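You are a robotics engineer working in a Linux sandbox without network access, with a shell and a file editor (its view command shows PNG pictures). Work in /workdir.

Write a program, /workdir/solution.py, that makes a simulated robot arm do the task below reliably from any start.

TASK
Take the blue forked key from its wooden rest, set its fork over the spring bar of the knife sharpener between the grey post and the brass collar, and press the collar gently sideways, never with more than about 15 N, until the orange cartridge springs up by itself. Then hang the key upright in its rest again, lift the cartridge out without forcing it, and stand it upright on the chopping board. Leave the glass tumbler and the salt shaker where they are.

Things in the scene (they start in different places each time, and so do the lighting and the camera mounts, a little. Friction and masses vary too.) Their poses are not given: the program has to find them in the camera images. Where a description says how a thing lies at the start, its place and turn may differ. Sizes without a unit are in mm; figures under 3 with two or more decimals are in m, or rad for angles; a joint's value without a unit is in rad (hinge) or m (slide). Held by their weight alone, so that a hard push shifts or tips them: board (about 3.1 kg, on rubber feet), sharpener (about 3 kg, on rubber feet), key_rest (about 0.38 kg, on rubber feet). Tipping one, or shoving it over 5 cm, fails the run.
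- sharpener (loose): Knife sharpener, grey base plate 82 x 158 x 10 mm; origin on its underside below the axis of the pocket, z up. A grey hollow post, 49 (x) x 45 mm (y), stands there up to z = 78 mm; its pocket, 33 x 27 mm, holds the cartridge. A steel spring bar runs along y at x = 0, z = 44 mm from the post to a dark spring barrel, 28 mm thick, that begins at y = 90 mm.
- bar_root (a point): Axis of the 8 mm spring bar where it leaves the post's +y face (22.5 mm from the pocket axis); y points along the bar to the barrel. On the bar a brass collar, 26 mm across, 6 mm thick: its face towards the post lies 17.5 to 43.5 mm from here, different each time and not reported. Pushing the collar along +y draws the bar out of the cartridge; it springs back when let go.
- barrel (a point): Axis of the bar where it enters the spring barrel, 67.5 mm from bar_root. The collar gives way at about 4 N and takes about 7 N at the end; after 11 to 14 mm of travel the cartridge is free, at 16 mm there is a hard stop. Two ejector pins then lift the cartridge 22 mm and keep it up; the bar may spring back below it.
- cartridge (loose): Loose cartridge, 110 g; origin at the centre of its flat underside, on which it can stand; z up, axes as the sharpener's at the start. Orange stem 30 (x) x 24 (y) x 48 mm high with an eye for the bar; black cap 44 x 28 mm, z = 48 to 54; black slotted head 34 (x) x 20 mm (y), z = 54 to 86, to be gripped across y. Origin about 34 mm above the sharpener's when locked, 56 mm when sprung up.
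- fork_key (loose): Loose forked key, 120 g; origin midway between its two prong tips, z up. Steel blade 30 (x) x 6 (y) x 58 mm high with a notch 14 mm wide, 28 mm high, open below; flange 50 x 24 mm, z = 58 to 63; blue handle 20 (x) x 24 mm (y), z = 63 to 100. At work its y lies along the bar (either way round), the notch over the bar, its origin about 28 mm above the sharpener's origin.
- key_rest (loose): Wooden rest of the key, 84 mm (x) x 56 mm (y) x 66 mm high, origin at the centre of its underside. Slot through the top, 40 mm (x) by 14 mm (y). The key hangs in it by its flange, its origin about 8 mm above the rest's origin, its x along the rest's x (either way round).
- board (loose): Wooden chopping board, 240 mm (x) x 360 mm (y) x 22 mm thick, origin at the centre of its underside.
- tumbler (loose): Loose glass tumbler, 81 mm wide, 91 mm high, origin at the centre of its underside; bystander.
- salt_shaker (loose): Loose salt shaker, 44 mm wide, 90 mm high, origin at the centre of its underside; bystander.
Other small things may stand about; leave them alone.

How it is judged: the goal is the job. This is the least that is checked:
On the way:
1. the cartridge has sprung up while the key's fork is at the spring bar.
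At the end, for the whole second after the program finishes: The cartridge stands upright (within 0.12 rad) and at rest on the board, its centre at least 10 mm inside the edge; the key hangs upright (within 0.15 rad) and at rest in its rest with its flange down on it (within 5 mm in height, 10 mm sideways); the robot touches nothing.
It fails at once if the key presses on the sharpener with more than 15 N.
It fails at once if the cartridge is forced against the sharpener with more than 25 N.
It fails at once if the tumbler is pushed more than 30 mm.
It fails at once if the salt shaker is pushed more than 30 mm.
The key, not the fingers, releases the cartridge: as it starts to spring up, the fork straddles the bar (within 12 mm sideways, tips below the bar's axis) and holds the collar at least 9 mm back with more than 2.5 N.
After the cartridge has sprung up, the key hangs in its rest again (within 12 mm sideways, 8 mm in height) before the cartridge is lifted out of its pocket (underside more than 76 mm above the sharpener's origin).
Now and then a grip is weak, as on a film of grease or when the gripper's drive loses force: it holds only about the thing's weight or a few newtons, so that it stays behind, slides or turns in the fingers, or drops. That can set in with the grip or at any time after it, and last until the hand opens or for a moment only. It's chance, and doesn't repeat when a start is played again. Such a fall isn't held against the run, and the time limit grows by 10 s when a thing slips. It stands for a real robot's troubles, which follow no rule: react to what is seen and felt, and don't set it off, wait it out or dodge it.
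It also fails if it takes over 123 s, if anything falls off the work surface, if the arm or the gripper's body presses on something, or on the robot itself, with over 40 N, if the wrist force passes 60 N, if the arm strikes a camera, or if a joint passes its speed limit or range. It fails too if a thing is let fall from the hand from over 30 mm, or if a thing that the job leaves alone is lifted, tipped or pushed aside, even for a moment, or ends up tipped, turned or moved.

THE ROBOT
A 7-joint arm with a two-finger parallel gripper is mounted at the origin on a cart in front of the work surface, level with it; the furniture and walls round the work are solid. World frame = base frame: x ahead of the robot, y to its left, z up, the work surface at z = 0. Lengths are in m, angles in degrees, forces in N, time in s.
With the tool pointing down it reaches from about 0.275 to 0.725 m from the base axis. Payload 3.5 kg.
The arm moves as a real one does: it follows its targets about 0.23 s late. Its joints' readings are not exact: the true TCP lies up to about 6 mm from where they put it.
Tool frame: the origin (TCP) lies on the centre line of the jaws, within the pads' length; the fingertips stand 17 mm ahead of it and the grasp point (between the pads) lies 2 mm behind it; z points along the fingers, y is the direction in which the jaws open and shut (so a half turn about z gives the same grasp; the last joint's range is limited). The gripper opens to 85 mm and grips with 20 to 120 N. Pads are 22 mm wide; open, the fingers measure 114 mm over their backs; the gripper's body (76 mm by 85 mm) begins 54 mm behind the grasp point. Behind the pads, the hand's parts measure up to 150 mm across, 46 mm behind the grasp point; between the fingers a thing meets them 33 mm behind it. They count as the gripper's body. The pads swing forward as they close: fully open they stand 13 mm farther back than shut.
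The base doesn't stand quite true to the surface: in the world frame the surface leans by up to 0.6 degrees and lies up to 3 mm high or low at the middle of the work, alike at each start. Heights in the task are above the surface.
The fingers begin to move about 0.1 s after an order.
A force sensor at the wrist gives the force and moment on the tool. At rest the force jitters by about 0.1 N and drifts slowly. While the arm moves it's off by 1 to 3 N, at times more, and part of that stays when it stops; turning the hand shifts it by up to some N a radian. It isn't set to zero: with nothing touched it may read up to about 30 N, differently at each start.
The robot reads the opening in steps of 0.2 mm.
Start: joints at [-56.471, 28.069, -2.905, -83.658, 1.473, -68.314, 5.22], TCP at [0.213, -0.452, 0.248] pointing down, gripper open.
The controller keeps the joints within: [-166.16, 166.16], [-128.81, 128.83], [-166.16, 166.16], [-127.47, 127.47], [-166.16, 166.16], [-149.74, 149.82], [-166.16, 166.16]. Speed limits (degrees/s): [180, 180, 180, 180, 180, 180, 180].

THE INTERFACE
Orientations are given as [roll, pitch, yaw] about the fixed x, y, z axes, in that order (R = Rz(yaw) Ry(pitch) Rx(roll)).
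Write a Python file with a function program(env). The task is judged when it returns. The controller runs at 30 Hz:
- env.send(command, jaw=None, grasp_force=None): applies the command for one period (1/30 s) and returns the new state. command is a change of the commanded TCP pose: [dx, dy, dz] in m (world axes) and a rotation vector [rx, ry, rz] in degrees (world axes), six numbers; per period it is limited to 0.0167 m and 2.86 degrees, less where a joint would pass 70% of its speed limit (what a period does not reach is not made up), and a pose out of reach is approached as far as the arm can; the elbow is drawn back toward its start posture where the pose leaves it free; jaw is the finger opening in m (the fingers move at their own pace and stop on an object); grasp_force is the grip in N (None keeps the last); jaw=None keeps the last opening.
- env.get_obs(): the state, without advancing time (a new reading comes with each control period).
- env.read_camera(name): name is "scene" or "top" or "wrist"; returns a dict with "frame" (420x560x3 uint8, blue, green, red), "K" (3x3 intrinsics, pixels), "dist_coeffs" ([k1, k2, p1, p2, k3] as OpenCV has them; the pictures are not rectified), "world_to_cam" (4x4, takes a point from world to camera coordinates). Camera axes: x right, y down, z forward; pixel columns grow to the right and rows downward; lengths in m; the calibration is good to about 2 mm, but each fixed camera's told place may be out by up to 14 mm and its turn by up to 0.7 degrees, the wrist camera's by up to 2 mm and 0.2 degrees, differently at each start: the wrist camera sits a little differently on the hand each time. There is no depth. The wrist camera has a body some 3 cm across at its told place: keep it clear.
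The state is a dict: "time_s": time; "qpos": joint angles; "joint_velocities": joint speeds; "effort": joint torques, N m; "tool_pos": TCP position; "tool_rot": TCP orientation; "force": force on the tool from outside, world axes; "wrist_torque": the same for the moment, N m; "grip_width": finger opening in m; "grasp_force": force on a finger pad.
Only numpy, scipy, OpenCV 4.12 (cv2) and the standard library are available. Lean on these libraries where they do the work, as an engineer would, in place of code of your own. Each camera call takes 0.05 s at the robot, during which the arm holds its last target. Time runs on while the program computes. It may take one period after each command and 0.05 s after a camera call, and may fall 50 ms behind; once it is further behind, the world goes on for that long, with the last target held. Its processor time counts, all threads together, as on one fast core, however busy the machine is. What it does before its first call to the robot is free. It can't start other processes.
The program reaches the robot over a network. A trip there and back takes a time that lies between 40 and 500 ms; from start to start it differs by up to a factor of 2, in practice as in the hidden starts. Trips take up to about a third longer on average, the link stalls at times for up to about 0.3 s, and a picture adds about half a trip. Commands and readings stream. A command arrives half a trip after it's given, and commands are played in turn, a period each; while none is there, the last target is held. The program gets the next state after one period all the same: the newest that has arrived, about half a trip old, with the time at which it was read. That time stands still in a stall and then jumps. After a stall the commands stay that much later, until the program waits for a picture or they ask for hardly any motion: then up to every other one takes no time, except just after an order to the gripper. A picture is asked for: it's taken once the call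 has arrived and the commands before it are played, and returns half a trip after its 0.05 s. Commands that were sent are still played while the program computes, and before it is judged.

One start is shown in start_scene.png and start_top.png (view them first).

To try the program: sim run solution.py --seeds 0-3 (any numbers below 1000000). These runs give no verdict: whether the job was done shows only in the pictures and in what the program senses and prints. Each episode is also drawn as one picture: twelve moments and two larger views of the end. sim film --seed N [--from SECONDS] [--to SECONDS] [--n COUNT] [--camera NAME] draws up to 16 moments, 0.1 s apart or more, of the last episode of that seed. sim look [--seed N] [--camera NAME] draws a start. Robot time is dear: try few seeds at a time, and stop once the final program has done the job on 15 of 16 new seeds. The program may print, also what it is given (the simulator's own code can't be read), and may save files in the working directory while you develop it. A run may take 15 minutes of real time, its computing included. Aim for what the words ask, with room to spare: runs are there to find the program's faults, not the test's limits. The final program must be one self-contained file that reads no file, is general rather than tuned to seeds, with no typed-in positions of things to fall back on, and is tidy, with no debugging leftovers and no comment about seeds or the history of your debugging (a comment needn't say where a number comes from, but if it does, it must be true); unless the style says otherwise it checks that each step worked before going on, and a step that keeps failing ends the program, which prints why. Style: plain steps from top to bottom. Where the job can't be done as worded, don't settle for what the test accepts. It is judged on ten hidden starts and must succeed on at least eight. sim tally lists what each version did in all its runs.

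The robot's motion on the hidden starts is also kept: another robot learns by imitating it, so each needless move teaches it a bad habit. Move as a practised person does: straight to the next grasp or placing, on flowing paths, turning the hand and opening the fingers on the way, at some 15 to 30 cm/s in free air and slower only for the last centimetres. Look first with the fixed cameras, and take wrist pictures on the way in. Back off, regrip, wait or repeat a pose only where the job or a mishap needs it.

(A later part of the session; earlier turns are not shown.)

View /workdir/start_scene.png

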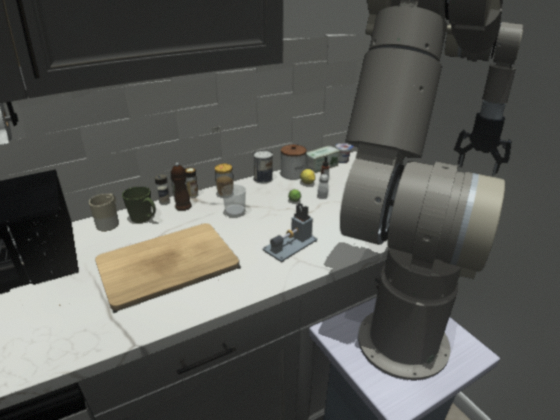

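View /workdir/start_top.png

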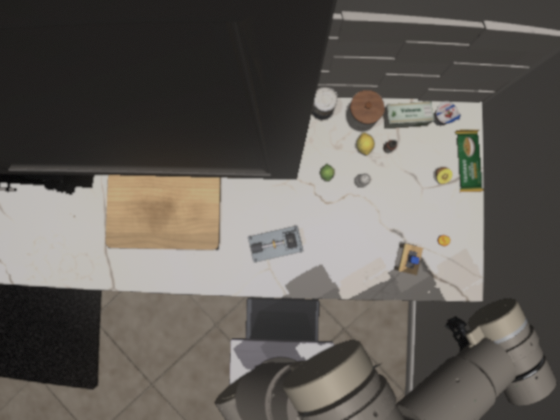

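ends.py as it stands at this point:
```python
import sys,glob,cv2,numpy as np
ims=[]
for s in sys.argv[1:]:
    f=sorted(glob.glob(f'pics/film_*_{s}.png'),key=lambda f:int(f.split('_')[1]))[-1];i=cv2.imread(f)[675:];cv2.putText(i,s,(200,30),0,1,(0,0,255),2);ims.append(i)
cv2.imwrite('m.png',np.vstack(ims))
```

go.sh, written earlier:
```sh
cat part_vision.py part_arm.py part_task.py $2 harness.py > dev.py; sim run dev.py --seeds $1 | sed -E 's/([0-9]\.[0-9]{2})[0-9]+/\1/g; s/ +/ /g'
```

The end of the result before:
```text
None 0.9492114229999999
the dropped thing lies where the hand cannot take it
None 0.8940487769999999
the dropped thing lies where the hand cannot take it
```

```bash
cd /workdir && cat part_vision.py part_arm.py part_task.py > solution.py && awk 'length>138' solution.py; sim run solution.py --seeds 200-205 | grep -v drawn; cat >> ends.py <<'E'
if len(ims)>4: h=len(ims)//2;cv2.imwrite('m.png',np.hstack([np.vstack(ims[:h]),np.vstack(ims[h:])]))
E
python3 ends.py 200 201 202 203 204 205
```

View /workdir/m.png

```text
seed 200: ran (50.9 s, 1.07 s of it while the program computed)
  peaks (forces smoothed over 0.04 s; joint_speed as a share of its limit): {'wrist_N': 19.62, 'joint_speed': 0.33}
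  printed:
    The grip gave way while the key was still in its slot: taking it anew.
    The grip on the key is not sound: hanging it up to take it anew.
    The cartridge has sprung up and the key hangs in its rest.
    The cartridge stands on the board.
seed 201: ran (33.67 s, 0.87 s of it while the program computed)
  peaks (forces smoothed over 0.04 s; joint_speed as a share of its limit): {'wrist_N': 20.82, 'joint_speed': 0.28}
  printed:
    The cartridge has sprung up and the key hangs in its rest.
    The cartridge stands on the board.
seed 202: ran (43.31 s, 0.85 s of it while the program computed)
  peaks (forces smoothed over 0.04 s; joint_speed as a share of its limit): {'wrist_N': 19.26, 'joint_speed': 0.3}
  printed:
    The cartridge has sprung up and the key hangs in its rest.
    The cartridge stands on the board.
seed 203: ran (37.38 s, 0.77 s of it while the program computed)
  peaks (forces smoothed over 0.04 s; joint_speed as a share of its limit): {'wrist_N': 17.63, 'joint_speed': 0.37}
  printed:
    The grip gave way while the key was still in its slot: taking it anew.
    The cartridge has sprung up and the key hangs in its rest.
    The cartridge stands on the board.
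seed 204: ran (31.97 s, 0.74 s of it while the program computed)
  peaks (forces smoothed over 0.04 s; joint_speed as a share of its limit): {'wrist_N': 19.21, 'joint_speed': 0.37}
  printed:
    The cartridge has sprung up and the key hangs in its rest.
    The cartridge stands on the board.
seed 205: ran (32.78 s, 0.71 s of it while the program computed)
  peaks (forces smoothed over 0.04 s; joint_speed as a share of its limit): {'wrist_N': 17.18, 'joint_speed': 0.26}
  printed:
    The cartridge has sprung up and the key hangs in its rest.
    The cartridge stands on the board.
6 run
```

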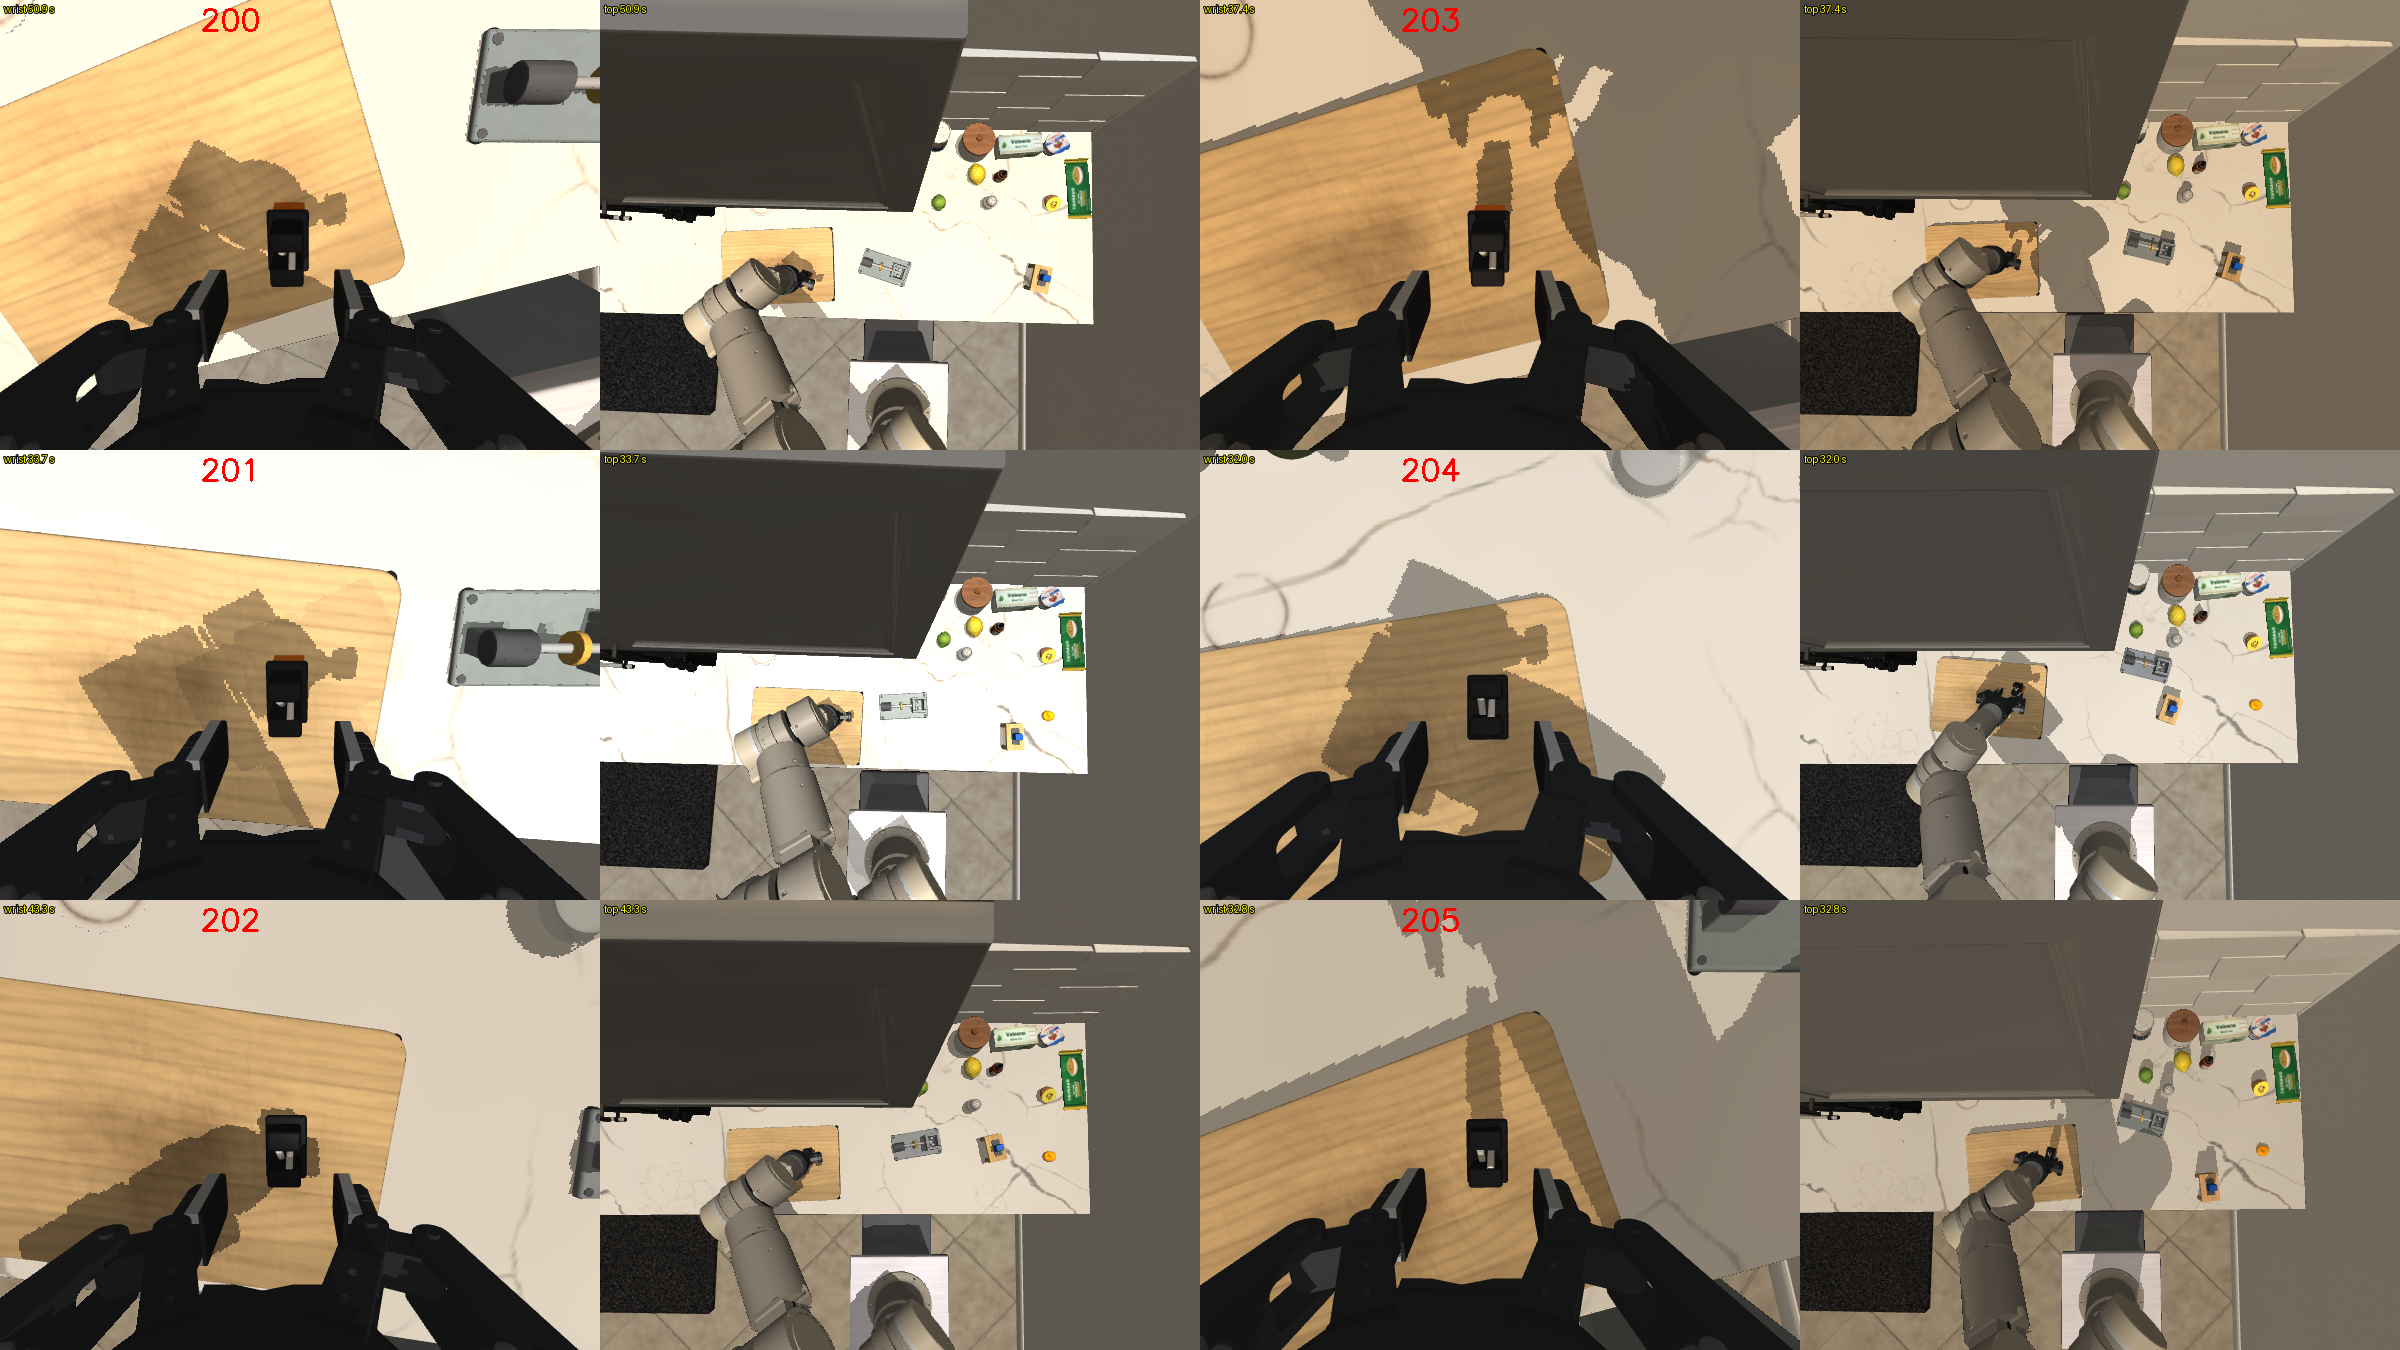

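```bash
cd /workdir && sim film --seed 200 --from 4.5 --to 19.5 --n 16 --camera wrist; sim film --seed 202 --from 7 --to 32 --n 16 --camera wrist; python3 -c "
import cv2,numpy as np,glob
f=lambda s:cv2.imread(sorted(glob.glob(f'pics/part_*_{s}.png'))[-1]);cv2.imwrite('m.png',np.vstack([f(200),f(202)]))"
```

View /workdir/m.png

```text
picture: /workdir/pics/part_7_200.png
picture: /workdir/pics/part_8_202.png
```

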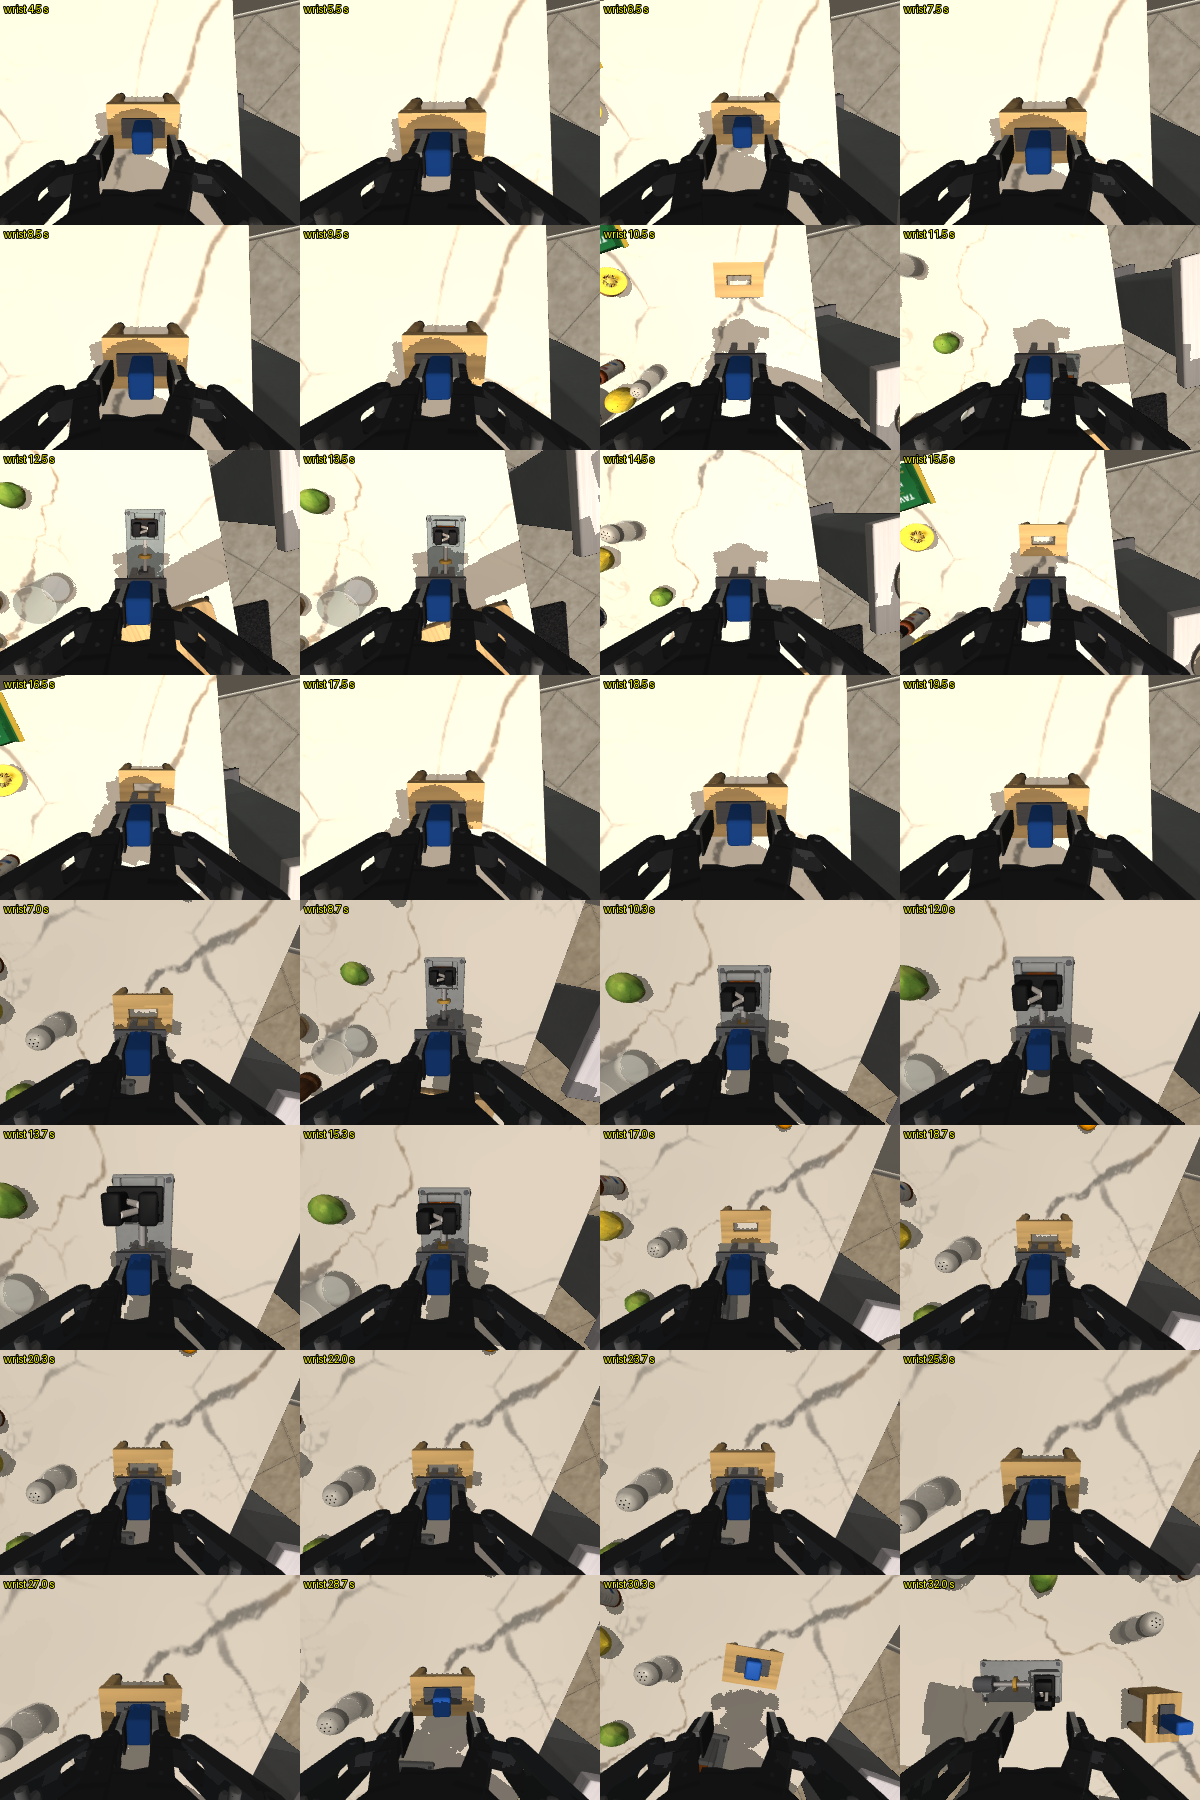

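```bash
cd /workdir && cat > injD.py <<'E'

_w=Arm.grip_is_weak;D=[]
def w(s):
    if not D and s.target[2,3]>.11:D.append(1);return True
    return _w(s)
Arm.grip_is_weak=w
def _stop(self):raise Failure('dev stop')
Job.take_cartridge=_stop
E
sed -n '/def _stop/,$p' injD.py > injE.py; sh go.sh 200 injD.py; sh go.sh 202 injE.py
```

```text
seed 200: ran (26.37 s, 0.97 s of it while the program computed)
 peaks (forces smoothed over 0.04 s; joint_speed as a share of its limit): {'wrist_N': 6.81, 'joint_speed': 0.33}
 printed:
 [3.3] see_key_in_rest (True, ([ 0.3, 0. , 6.8, 0. , 0. , -0.2]), 0.91)
 [5.5] least_detour (0, 0)
 The grip gave way while the key was still in its slot: taking it anew.
 [7.0] see_key_in_rest (True, ([ 1. , 1.5, 7.5, 0. , 0. , -0.4]), 0.92)
 [8.4] least_detour (0, 0)
 [12.2] see_in_hand (True, ([-0. , 0.3, 0.4, -0. , 0. , -0. ]), [0.8, 0.79])
 [12.2] see_collar (55.6, ([444.1, 7.6, -1. , 0. , 0. , -17.1]), [0.8, 0.74])
 [17.4] see_in_hand (True, ([-0. , -0.2, 0.1, 0. , 0. , 0. ]), [0.82, 0.82])
 [17.4] see_cartridge_in_pocket (([-1.4, -2.5, 54.8, -1.5, -0.5, 0.3]), 0.86)
 [22.1] see_in_hand (True, ([-0. , 0.4, -0.4, 0. , 0. , 0. ]), [0.88, 0.87])
 [24.8] see_key_in_rest (True, ([ 1.7, 0.9, 7.8, 0. , 0. , -0.3]), 0.93)
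 The cartridge has sprung up and the key hangs in its rest.
 Stopped: dev stop.
 saved run 30
seed 200 drawn, picture: /workdir/pics/film_49_200.png
1 run
seed 202: ran (21.49 s, 0.76 s of it while the program computed)
 peaks (forces smoothed over 0.04 s; joint_speed as a share of its limit): {'wrist_N': 8.71, 'joint_speed': 0.2}
 printed:
 [3.8] see_key_in_rest (True, ([ 0.2, -0.1, 7. , 0. , 0. , -0.2]), 0.93)
 [5.9] least_detour (2, 0.04)
 [8.7] see_in_hand (True, ([-0. , 1.4, 0.6, -0. , 0. , -0. ]), [0.7, 0.67])
 [8.7] see_collar (48.4, ([ 525.8, -103.5, 0.3, 0. , 0. , 9.2]), [0.83, 0.66])
 [13.9] see_in_hand (True, ([ 0. , -0.1, 0. , 0. , 0. , 0. ]), [0.74, 0.7])
 [13.9] see_cartridge_in_pocket (([-0.8, -1.2, 55.8, -1.6, -0.4, 0.2]), 0.88)
 [17.3] see_in_hand (True, ([ 0. , 0.2, -0.3, -0. , 0. , 0. ]), [0.82, 0.82])
 [19.9] see_key_in_rest (True, ([ 0.6, 0.6, 7.7, 0. , 0. , -0.3]), 0.89)
 The cartridge has sprung up and the key hangs in its rest.
 Stopped: dev stop.
 saved run 31
seed 202 drawn, picture: /workdir/pics/film_50_202.png
1 run
```

```bash
cd /workdir && sim run solution.py --seeds 206-211 | grep -v drawn; python3 ends.py 206 207 208 209 210 211
```

View /workdir/m.png

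```text
seed 206: ran (32.05 s, 0.97 s of it while the program computed)
  peaks (forces smoothed over 0.04 s; joint_speed as a share of its limit): {'wrist_N': 16.97, 'joint_speed': 0.3}
  printed:
    The cartridge has sprung up and the key hangs in its rest.
    The cartridge stands on the board.
seed 207: ran (31.57 s, 0.84 s of it while the program computed)
  peaks (forces smoothed over 0.04 s; joint_speed as a share of its limit): {'wrist_N': 17.33, 'joint_speed': 0.3}
  printed:
    The cartridge has sprung up and the key hangs in its rest.
    The cartridge stands on the board.
seed 208: ran (33.74 s, 0.8 s of it while the program computed)
  peaks (forces smoothed over 0.04 s; joint_speed as a share of its limit): {'wrist_N': 20.84, 'joint_speed': 0.34}
  printed:
    The cartridge has sprung up and the key hangs in its rest.
    The cartridge stands on the board.
seed 209: ran (62.76 s, 1.9 s of it while the program computed)
  peaks (forces smoothed over 0.04 s; joint_speed as a share of its limit): {'wrist_N': 23.67, 'joint_speed': 0.35}
  printed:
    The grip gave way while the key was still in its slot: taking it anew.
    The cartridge has not sprung up.
    The cartridge has sprung up and the key hangs in its rest.
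    The cartridge stands on the board.
seed 210: ran (44.0 s, 1.04 s of it while the program computed)
  peaks (forces smoothed over 0.04 s; joint_speed as a share of its limit): {'wrist_N': 23.77, 'joint_speed': 0.23}
  printed:
    The grip gave way while the key was still in its slot: taking it anew.
    The cartridge has sprung up and the key hangs in its rest.
    Looking for the cartridge: it slipped out of the fingers.
    The cartridge stands on the board.
seed 211: ran (32.07 s, 0.66 s of it while the program computed)
  peaks (forces smoothed over 0.04 s; joint_speed as a share of its limit): {'wrist_N': 21.0, 'joint_speed': 0.35}
  printed:
    The cartridge has sprung up and the key hangs in its rest.
    The cartridge stands on the board.
6 run
```

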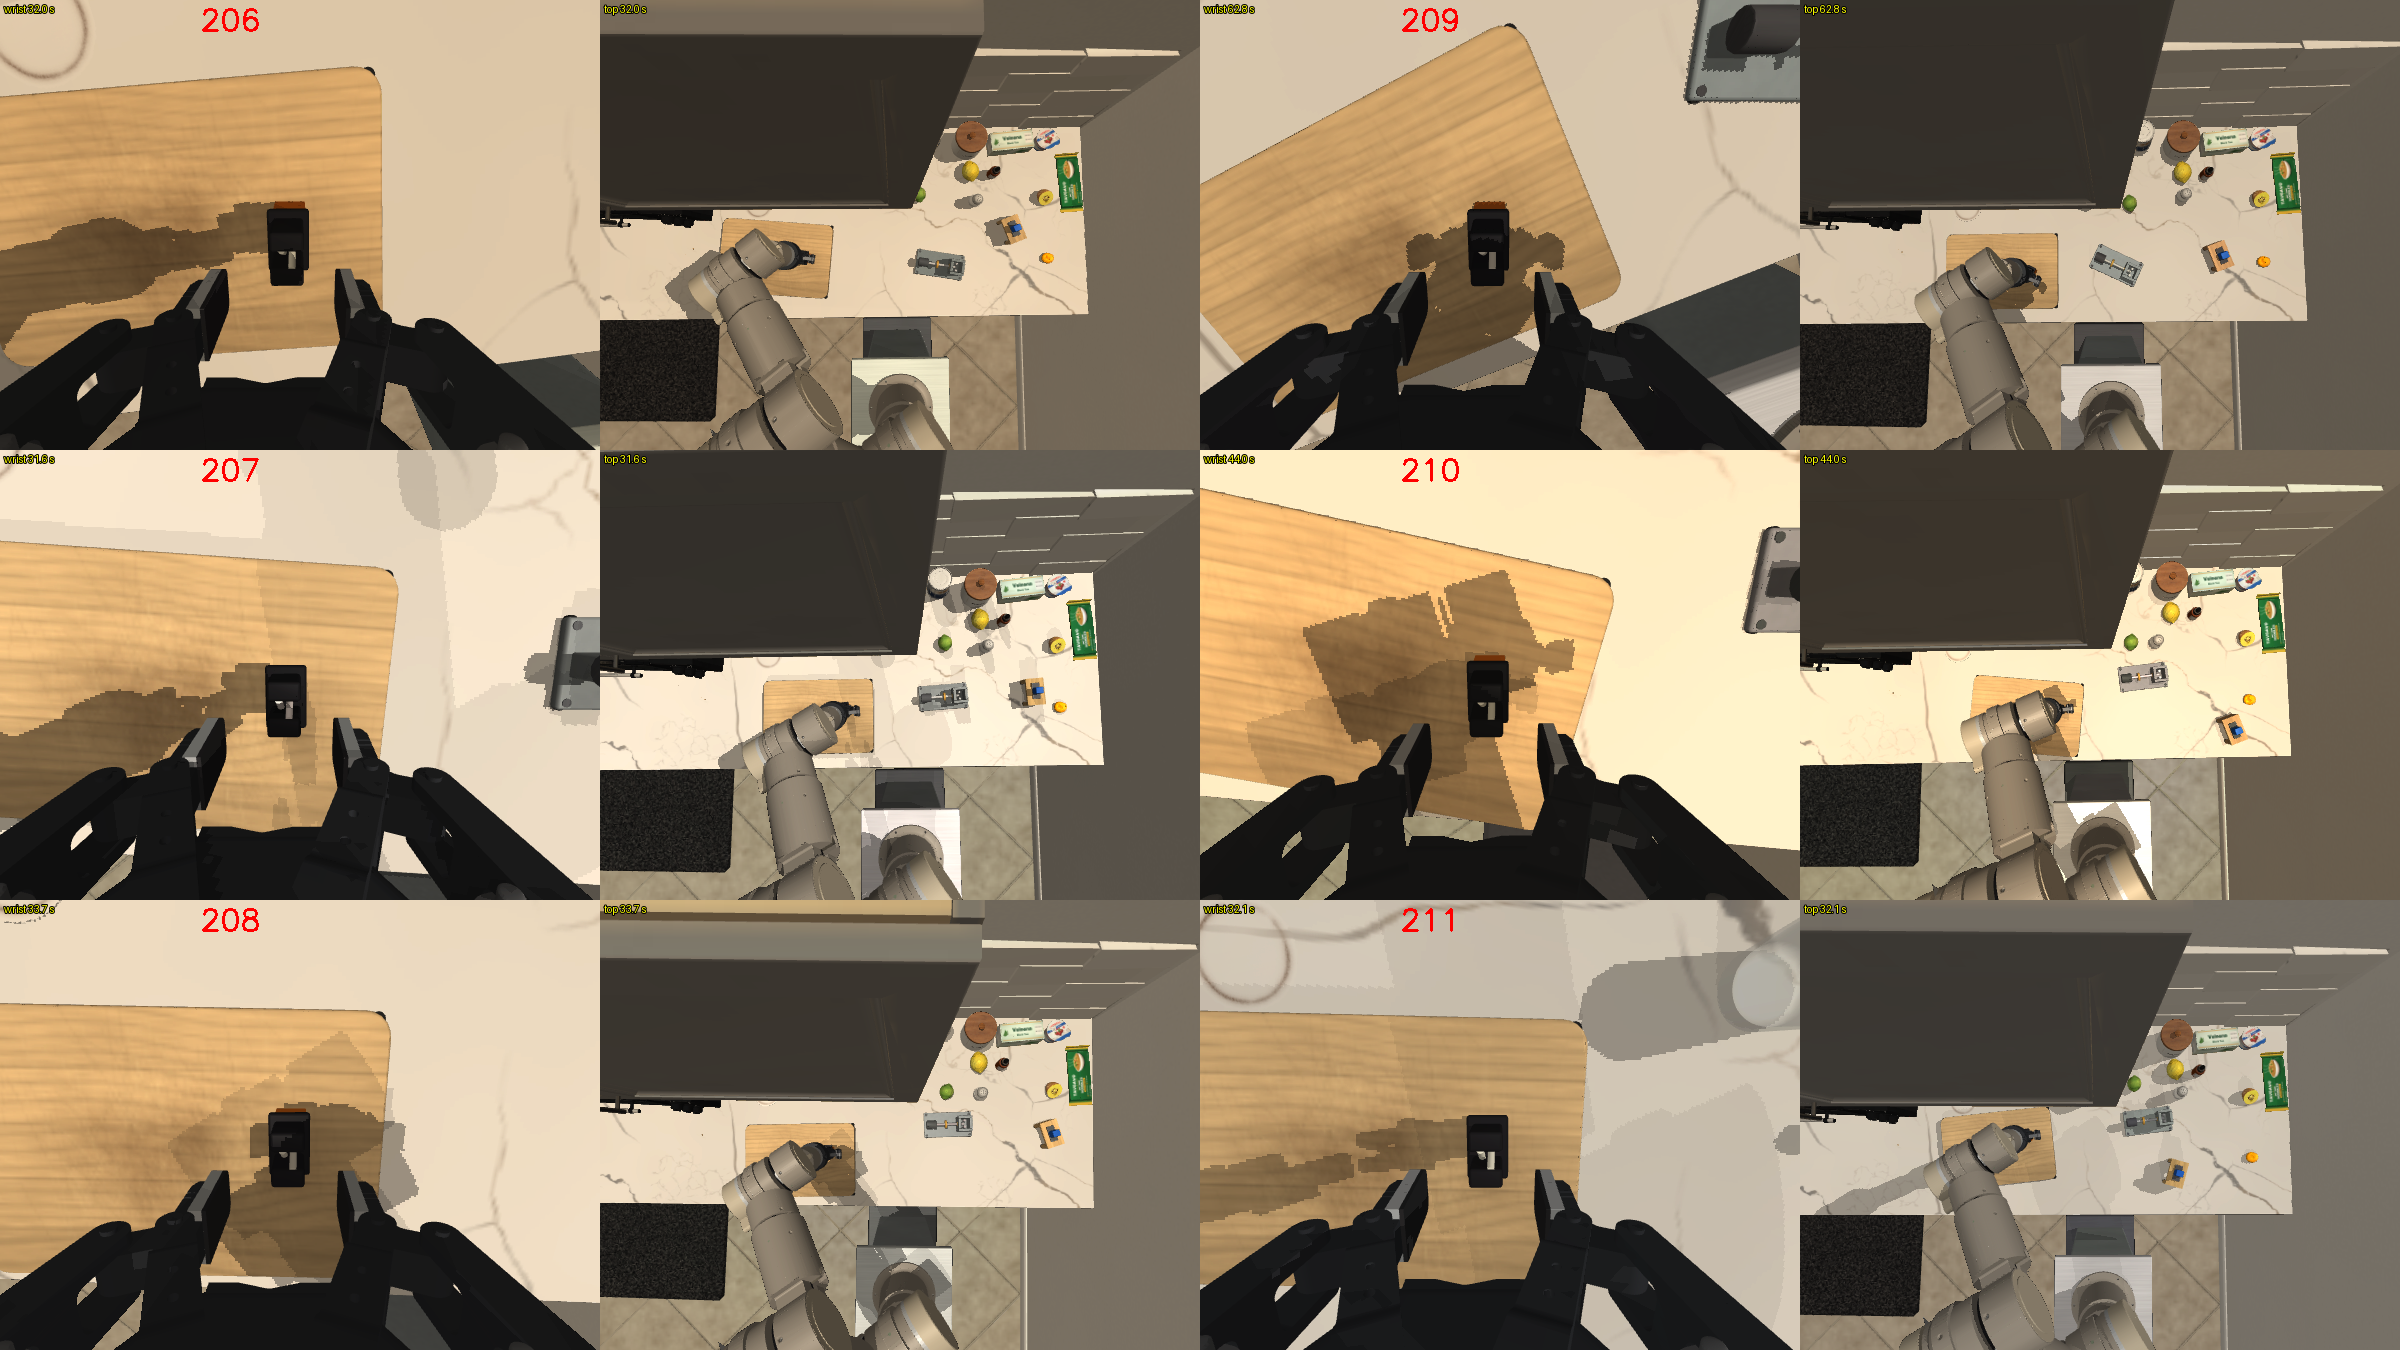

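```bash
cd /workdir && sim run solution.py --seeds 212-215 | grep -v drawn; python3 ends.py 212 213 214 215; sim film --seed 209 --from 12 --to 34.5 --n 16 --camera wrist; sim film --seed 210 --from 26 --to 38 --n 16 --camera wrist; python3 -c "
import cv2,numpy as np,glob
f=lambda s:cv2.imread(sorted(glob.glob(f'pics/part_*_{s}.png'))[-1]);cv2.imwrite('m.png',np.hstack([cv2.imread('m.png'),np.vstack([f(209),f(210)])]))"; sim tally | tail -8
```

View /workdir/m.png

```text
seed 212: ran (34.81 s, 0.87 s of it while the program computed)
  peaks (forces smoothed over 0.04 s; joint_speed as a share of its limit): {'wrist_N': 21.07, 'joint_speed': 0.29}
  printed:
    The cartridge has sprung up and the key hangs in its rest.
    The cartridge stands on the board.
seed 213: ran (37.28 s, 1.22 s of it while the program computed)
  peaks (forces smoothed over 0.04 s; joint_speed as a share of its limit): {'wrist_N': 21.31, 'joint_speed': 0.23}
  printed:
    The grip gave way while the key was still in its slot: taking it anew.
    The cartridge has sprung up and the key hangs in its rest.
    The cartridge stands on the board.
seed 214: ran (32.04 s, 0.83 s of it while the program computed)
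  peaks (forces smoothed over 0.04 s; joint_speed as a share of its limit): {'wrist_N': 16.06, 'joint_speed': 0.33}
  printed:
    The cartridge has sprung up and the key hangs in its rest.
    The cartridge stands on the board.
seed 215: ran (33.3 s, 1.02 s of it while the program computed)
  peaks (forces smoothed over 0.04 s; joint_speed as a share of its limit): {'wrist_N': 18.55, 'joint_speed': 0.37}
  printed:
    The cartridge has sprung up and the key hangs in its rest.
    The cartridge stands on the board.
4 run
picture: /workdir/pics/part_9_209.png
picture: /workdir/pics/part_10_210.png
version 16, solution.py: 10 runs, on seeds 100-109; peak wrist force 23 N, highest fall 4 mm, largest shift of a thing to be left alone 0 mm
version 17, dev.py: 1 runs, on seeds 106; peak wrist force 16 N, highest fall 6 mm, largest shift of a thing to be left alone 0 mm
version 18, dev.py: 1 runs, on seeds 106; peak wrist force 15 N, highest fall 0 mm, largest shift of a thing to be left alone 0 mm
version 19, dev.py: 1 runs, on seeds 105; peak wrist force 8 N, highest fall 80 mm, largest shift of a thing to be left alone 0 mm
version 20, dev.py: 1 runs, on seeds 3; peak wrist force 17 N, highest fall 107 mm, largest shift of a thing to be left alone 0 mm
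version 21, solution.py as it stands: 16 runs, on seeds 200-215; peak wrist force 24 N, highest fall 9 mm, largest shift of a thing to be left alone 0 mm
version 22, dev.py: 1 runs, on seeds 200; peak wrist force 7 N, highest fall 3 mm, largest shift of a thing to be left alone 0 mm
version 23, dev.py: 1 runs, on seeds 202; peak wrist force 9 N, highest fall 0 mm, largest shift of a thing to be left alone 0 mm
```

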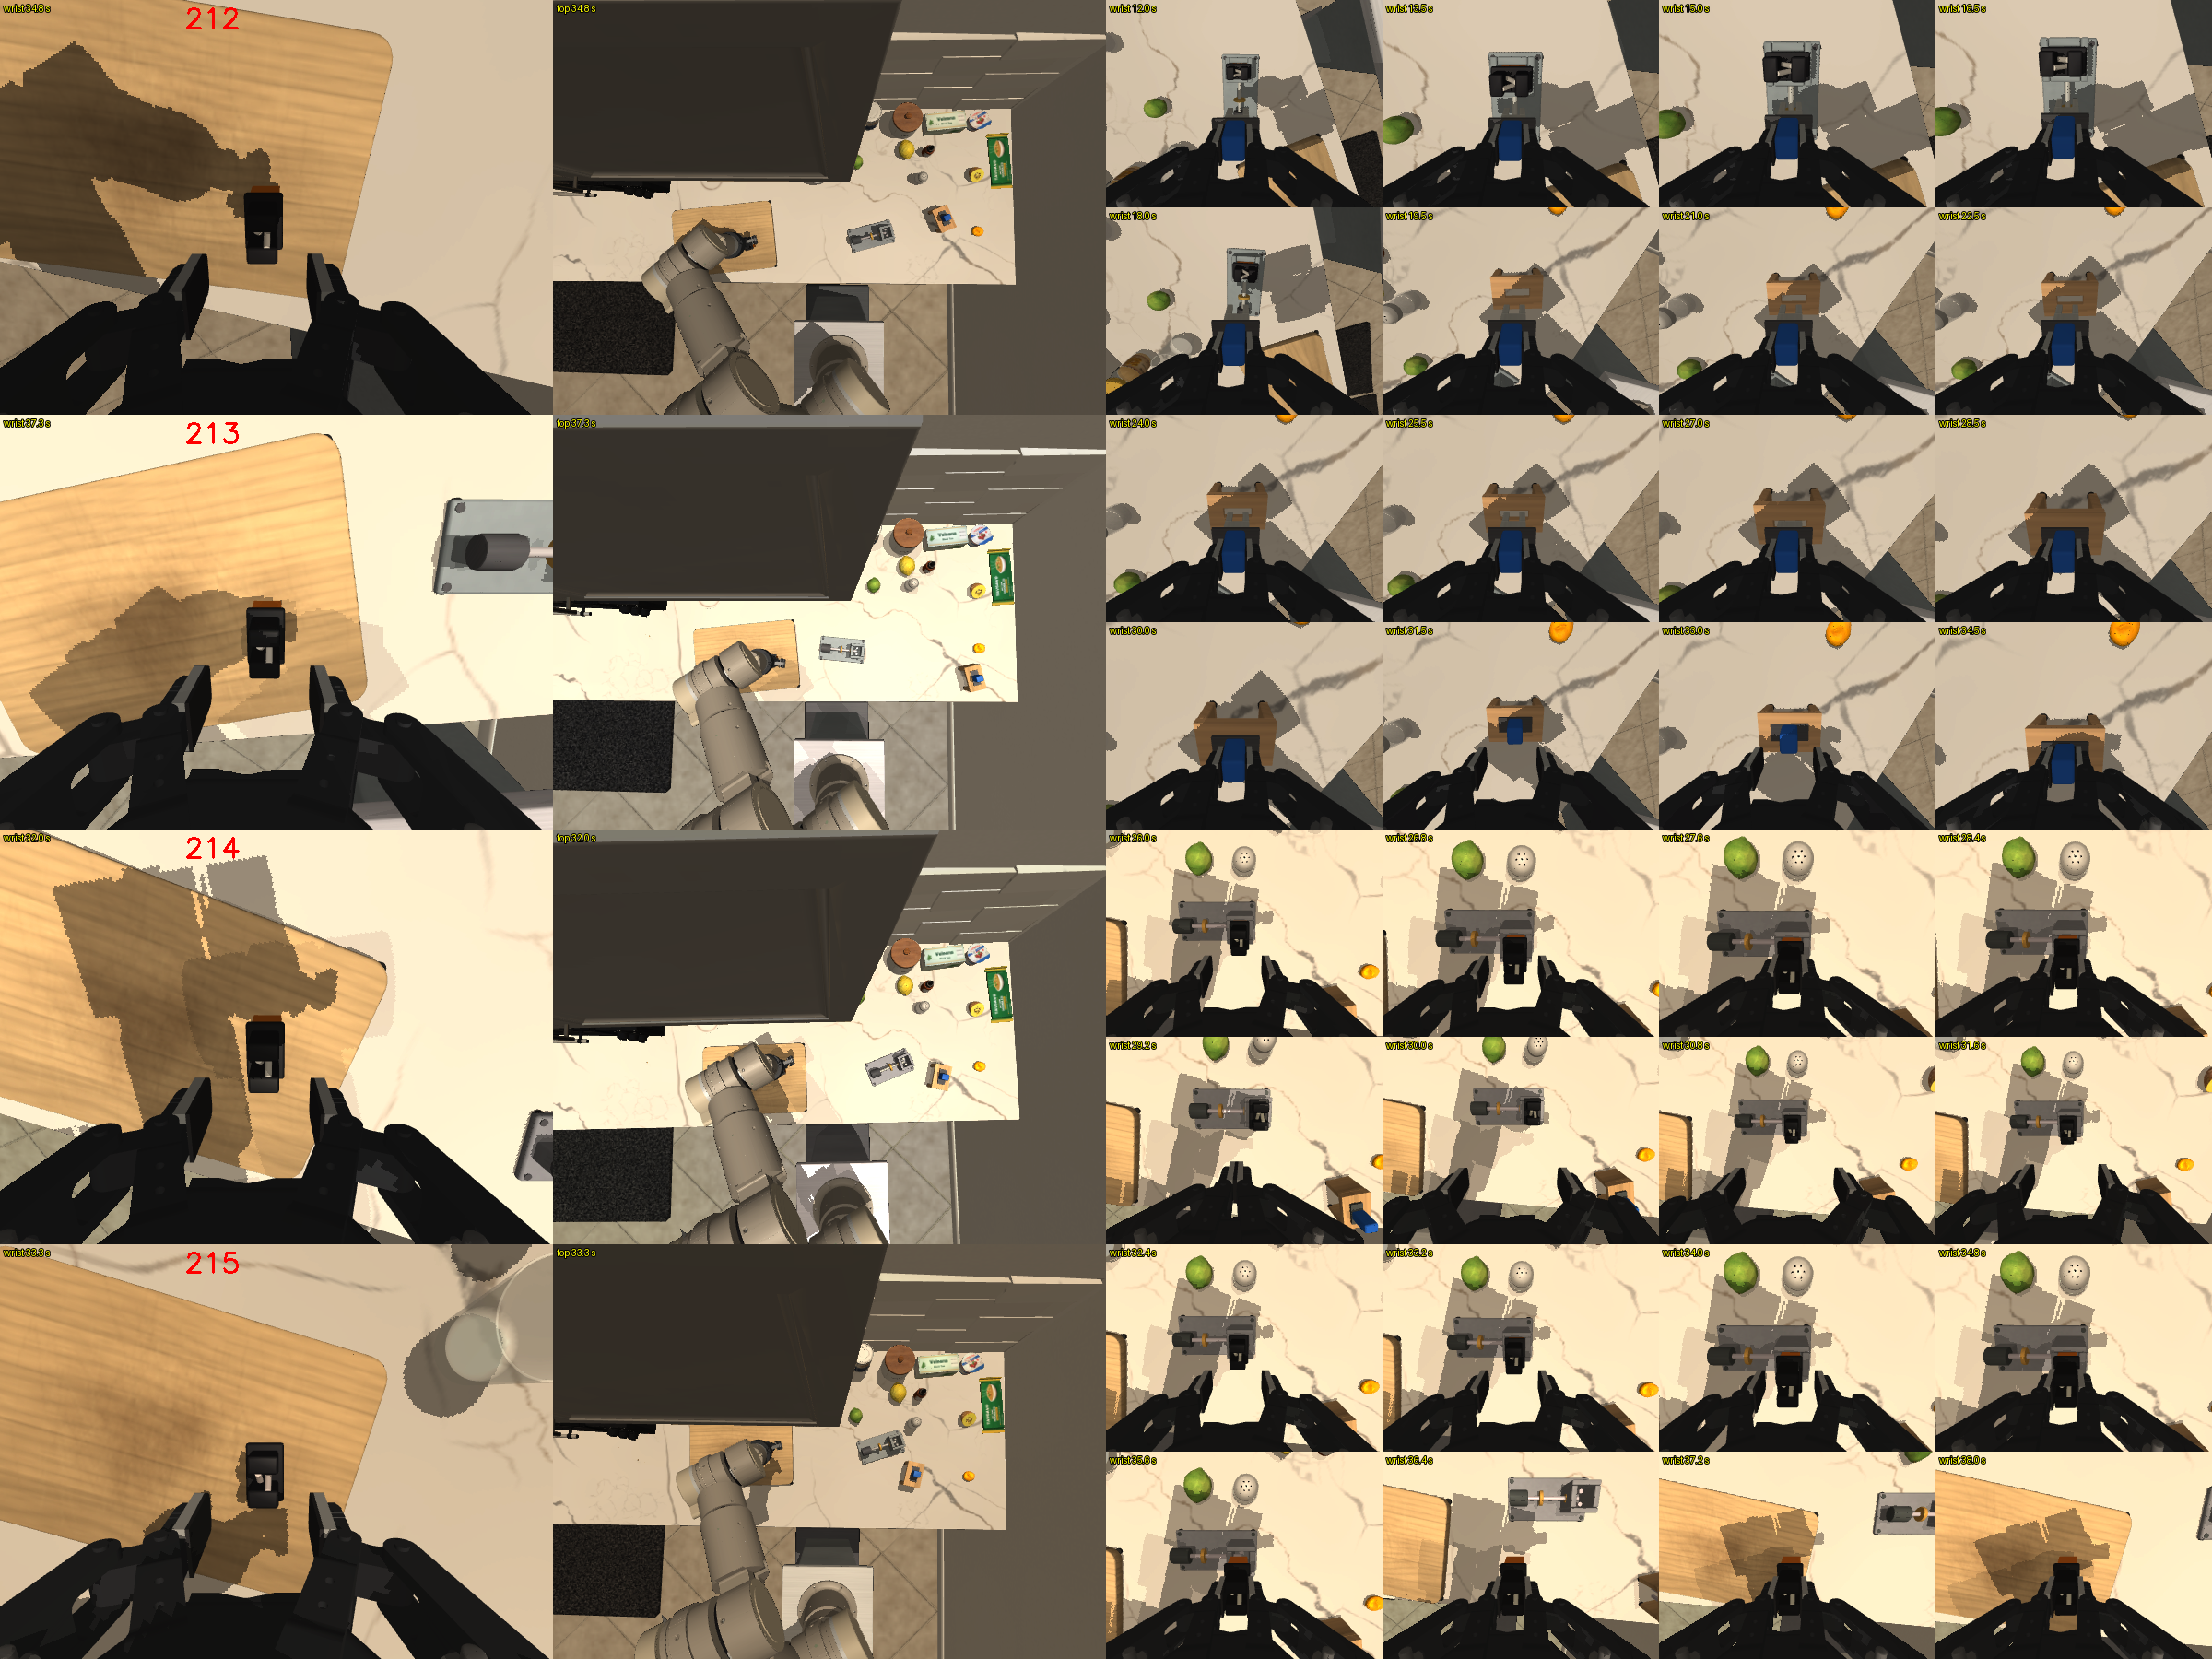

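```bash
cd /workdir && grep -niE 'seed|debug|open\(|pickle|todo' solution.py; grep -n '^import\|^from' solution.py; wc -l solution.py; sim tally | grep 'as it stands'
```

```text
7:import itertools
8:from collections import namedtuple
10:import cv2
11:import numpy as np
12:from scipy.interpolate import make_interp_spline
13:from scipy.spatial.transform import Rotation, Slerp
1115 solution.py
version 21, solution.py as it stands: 16 runs, on seeds 200-215; peak wrist force 24 N, highest fall 9 mm, largest shift of a thing to be left alone 0 mm
```

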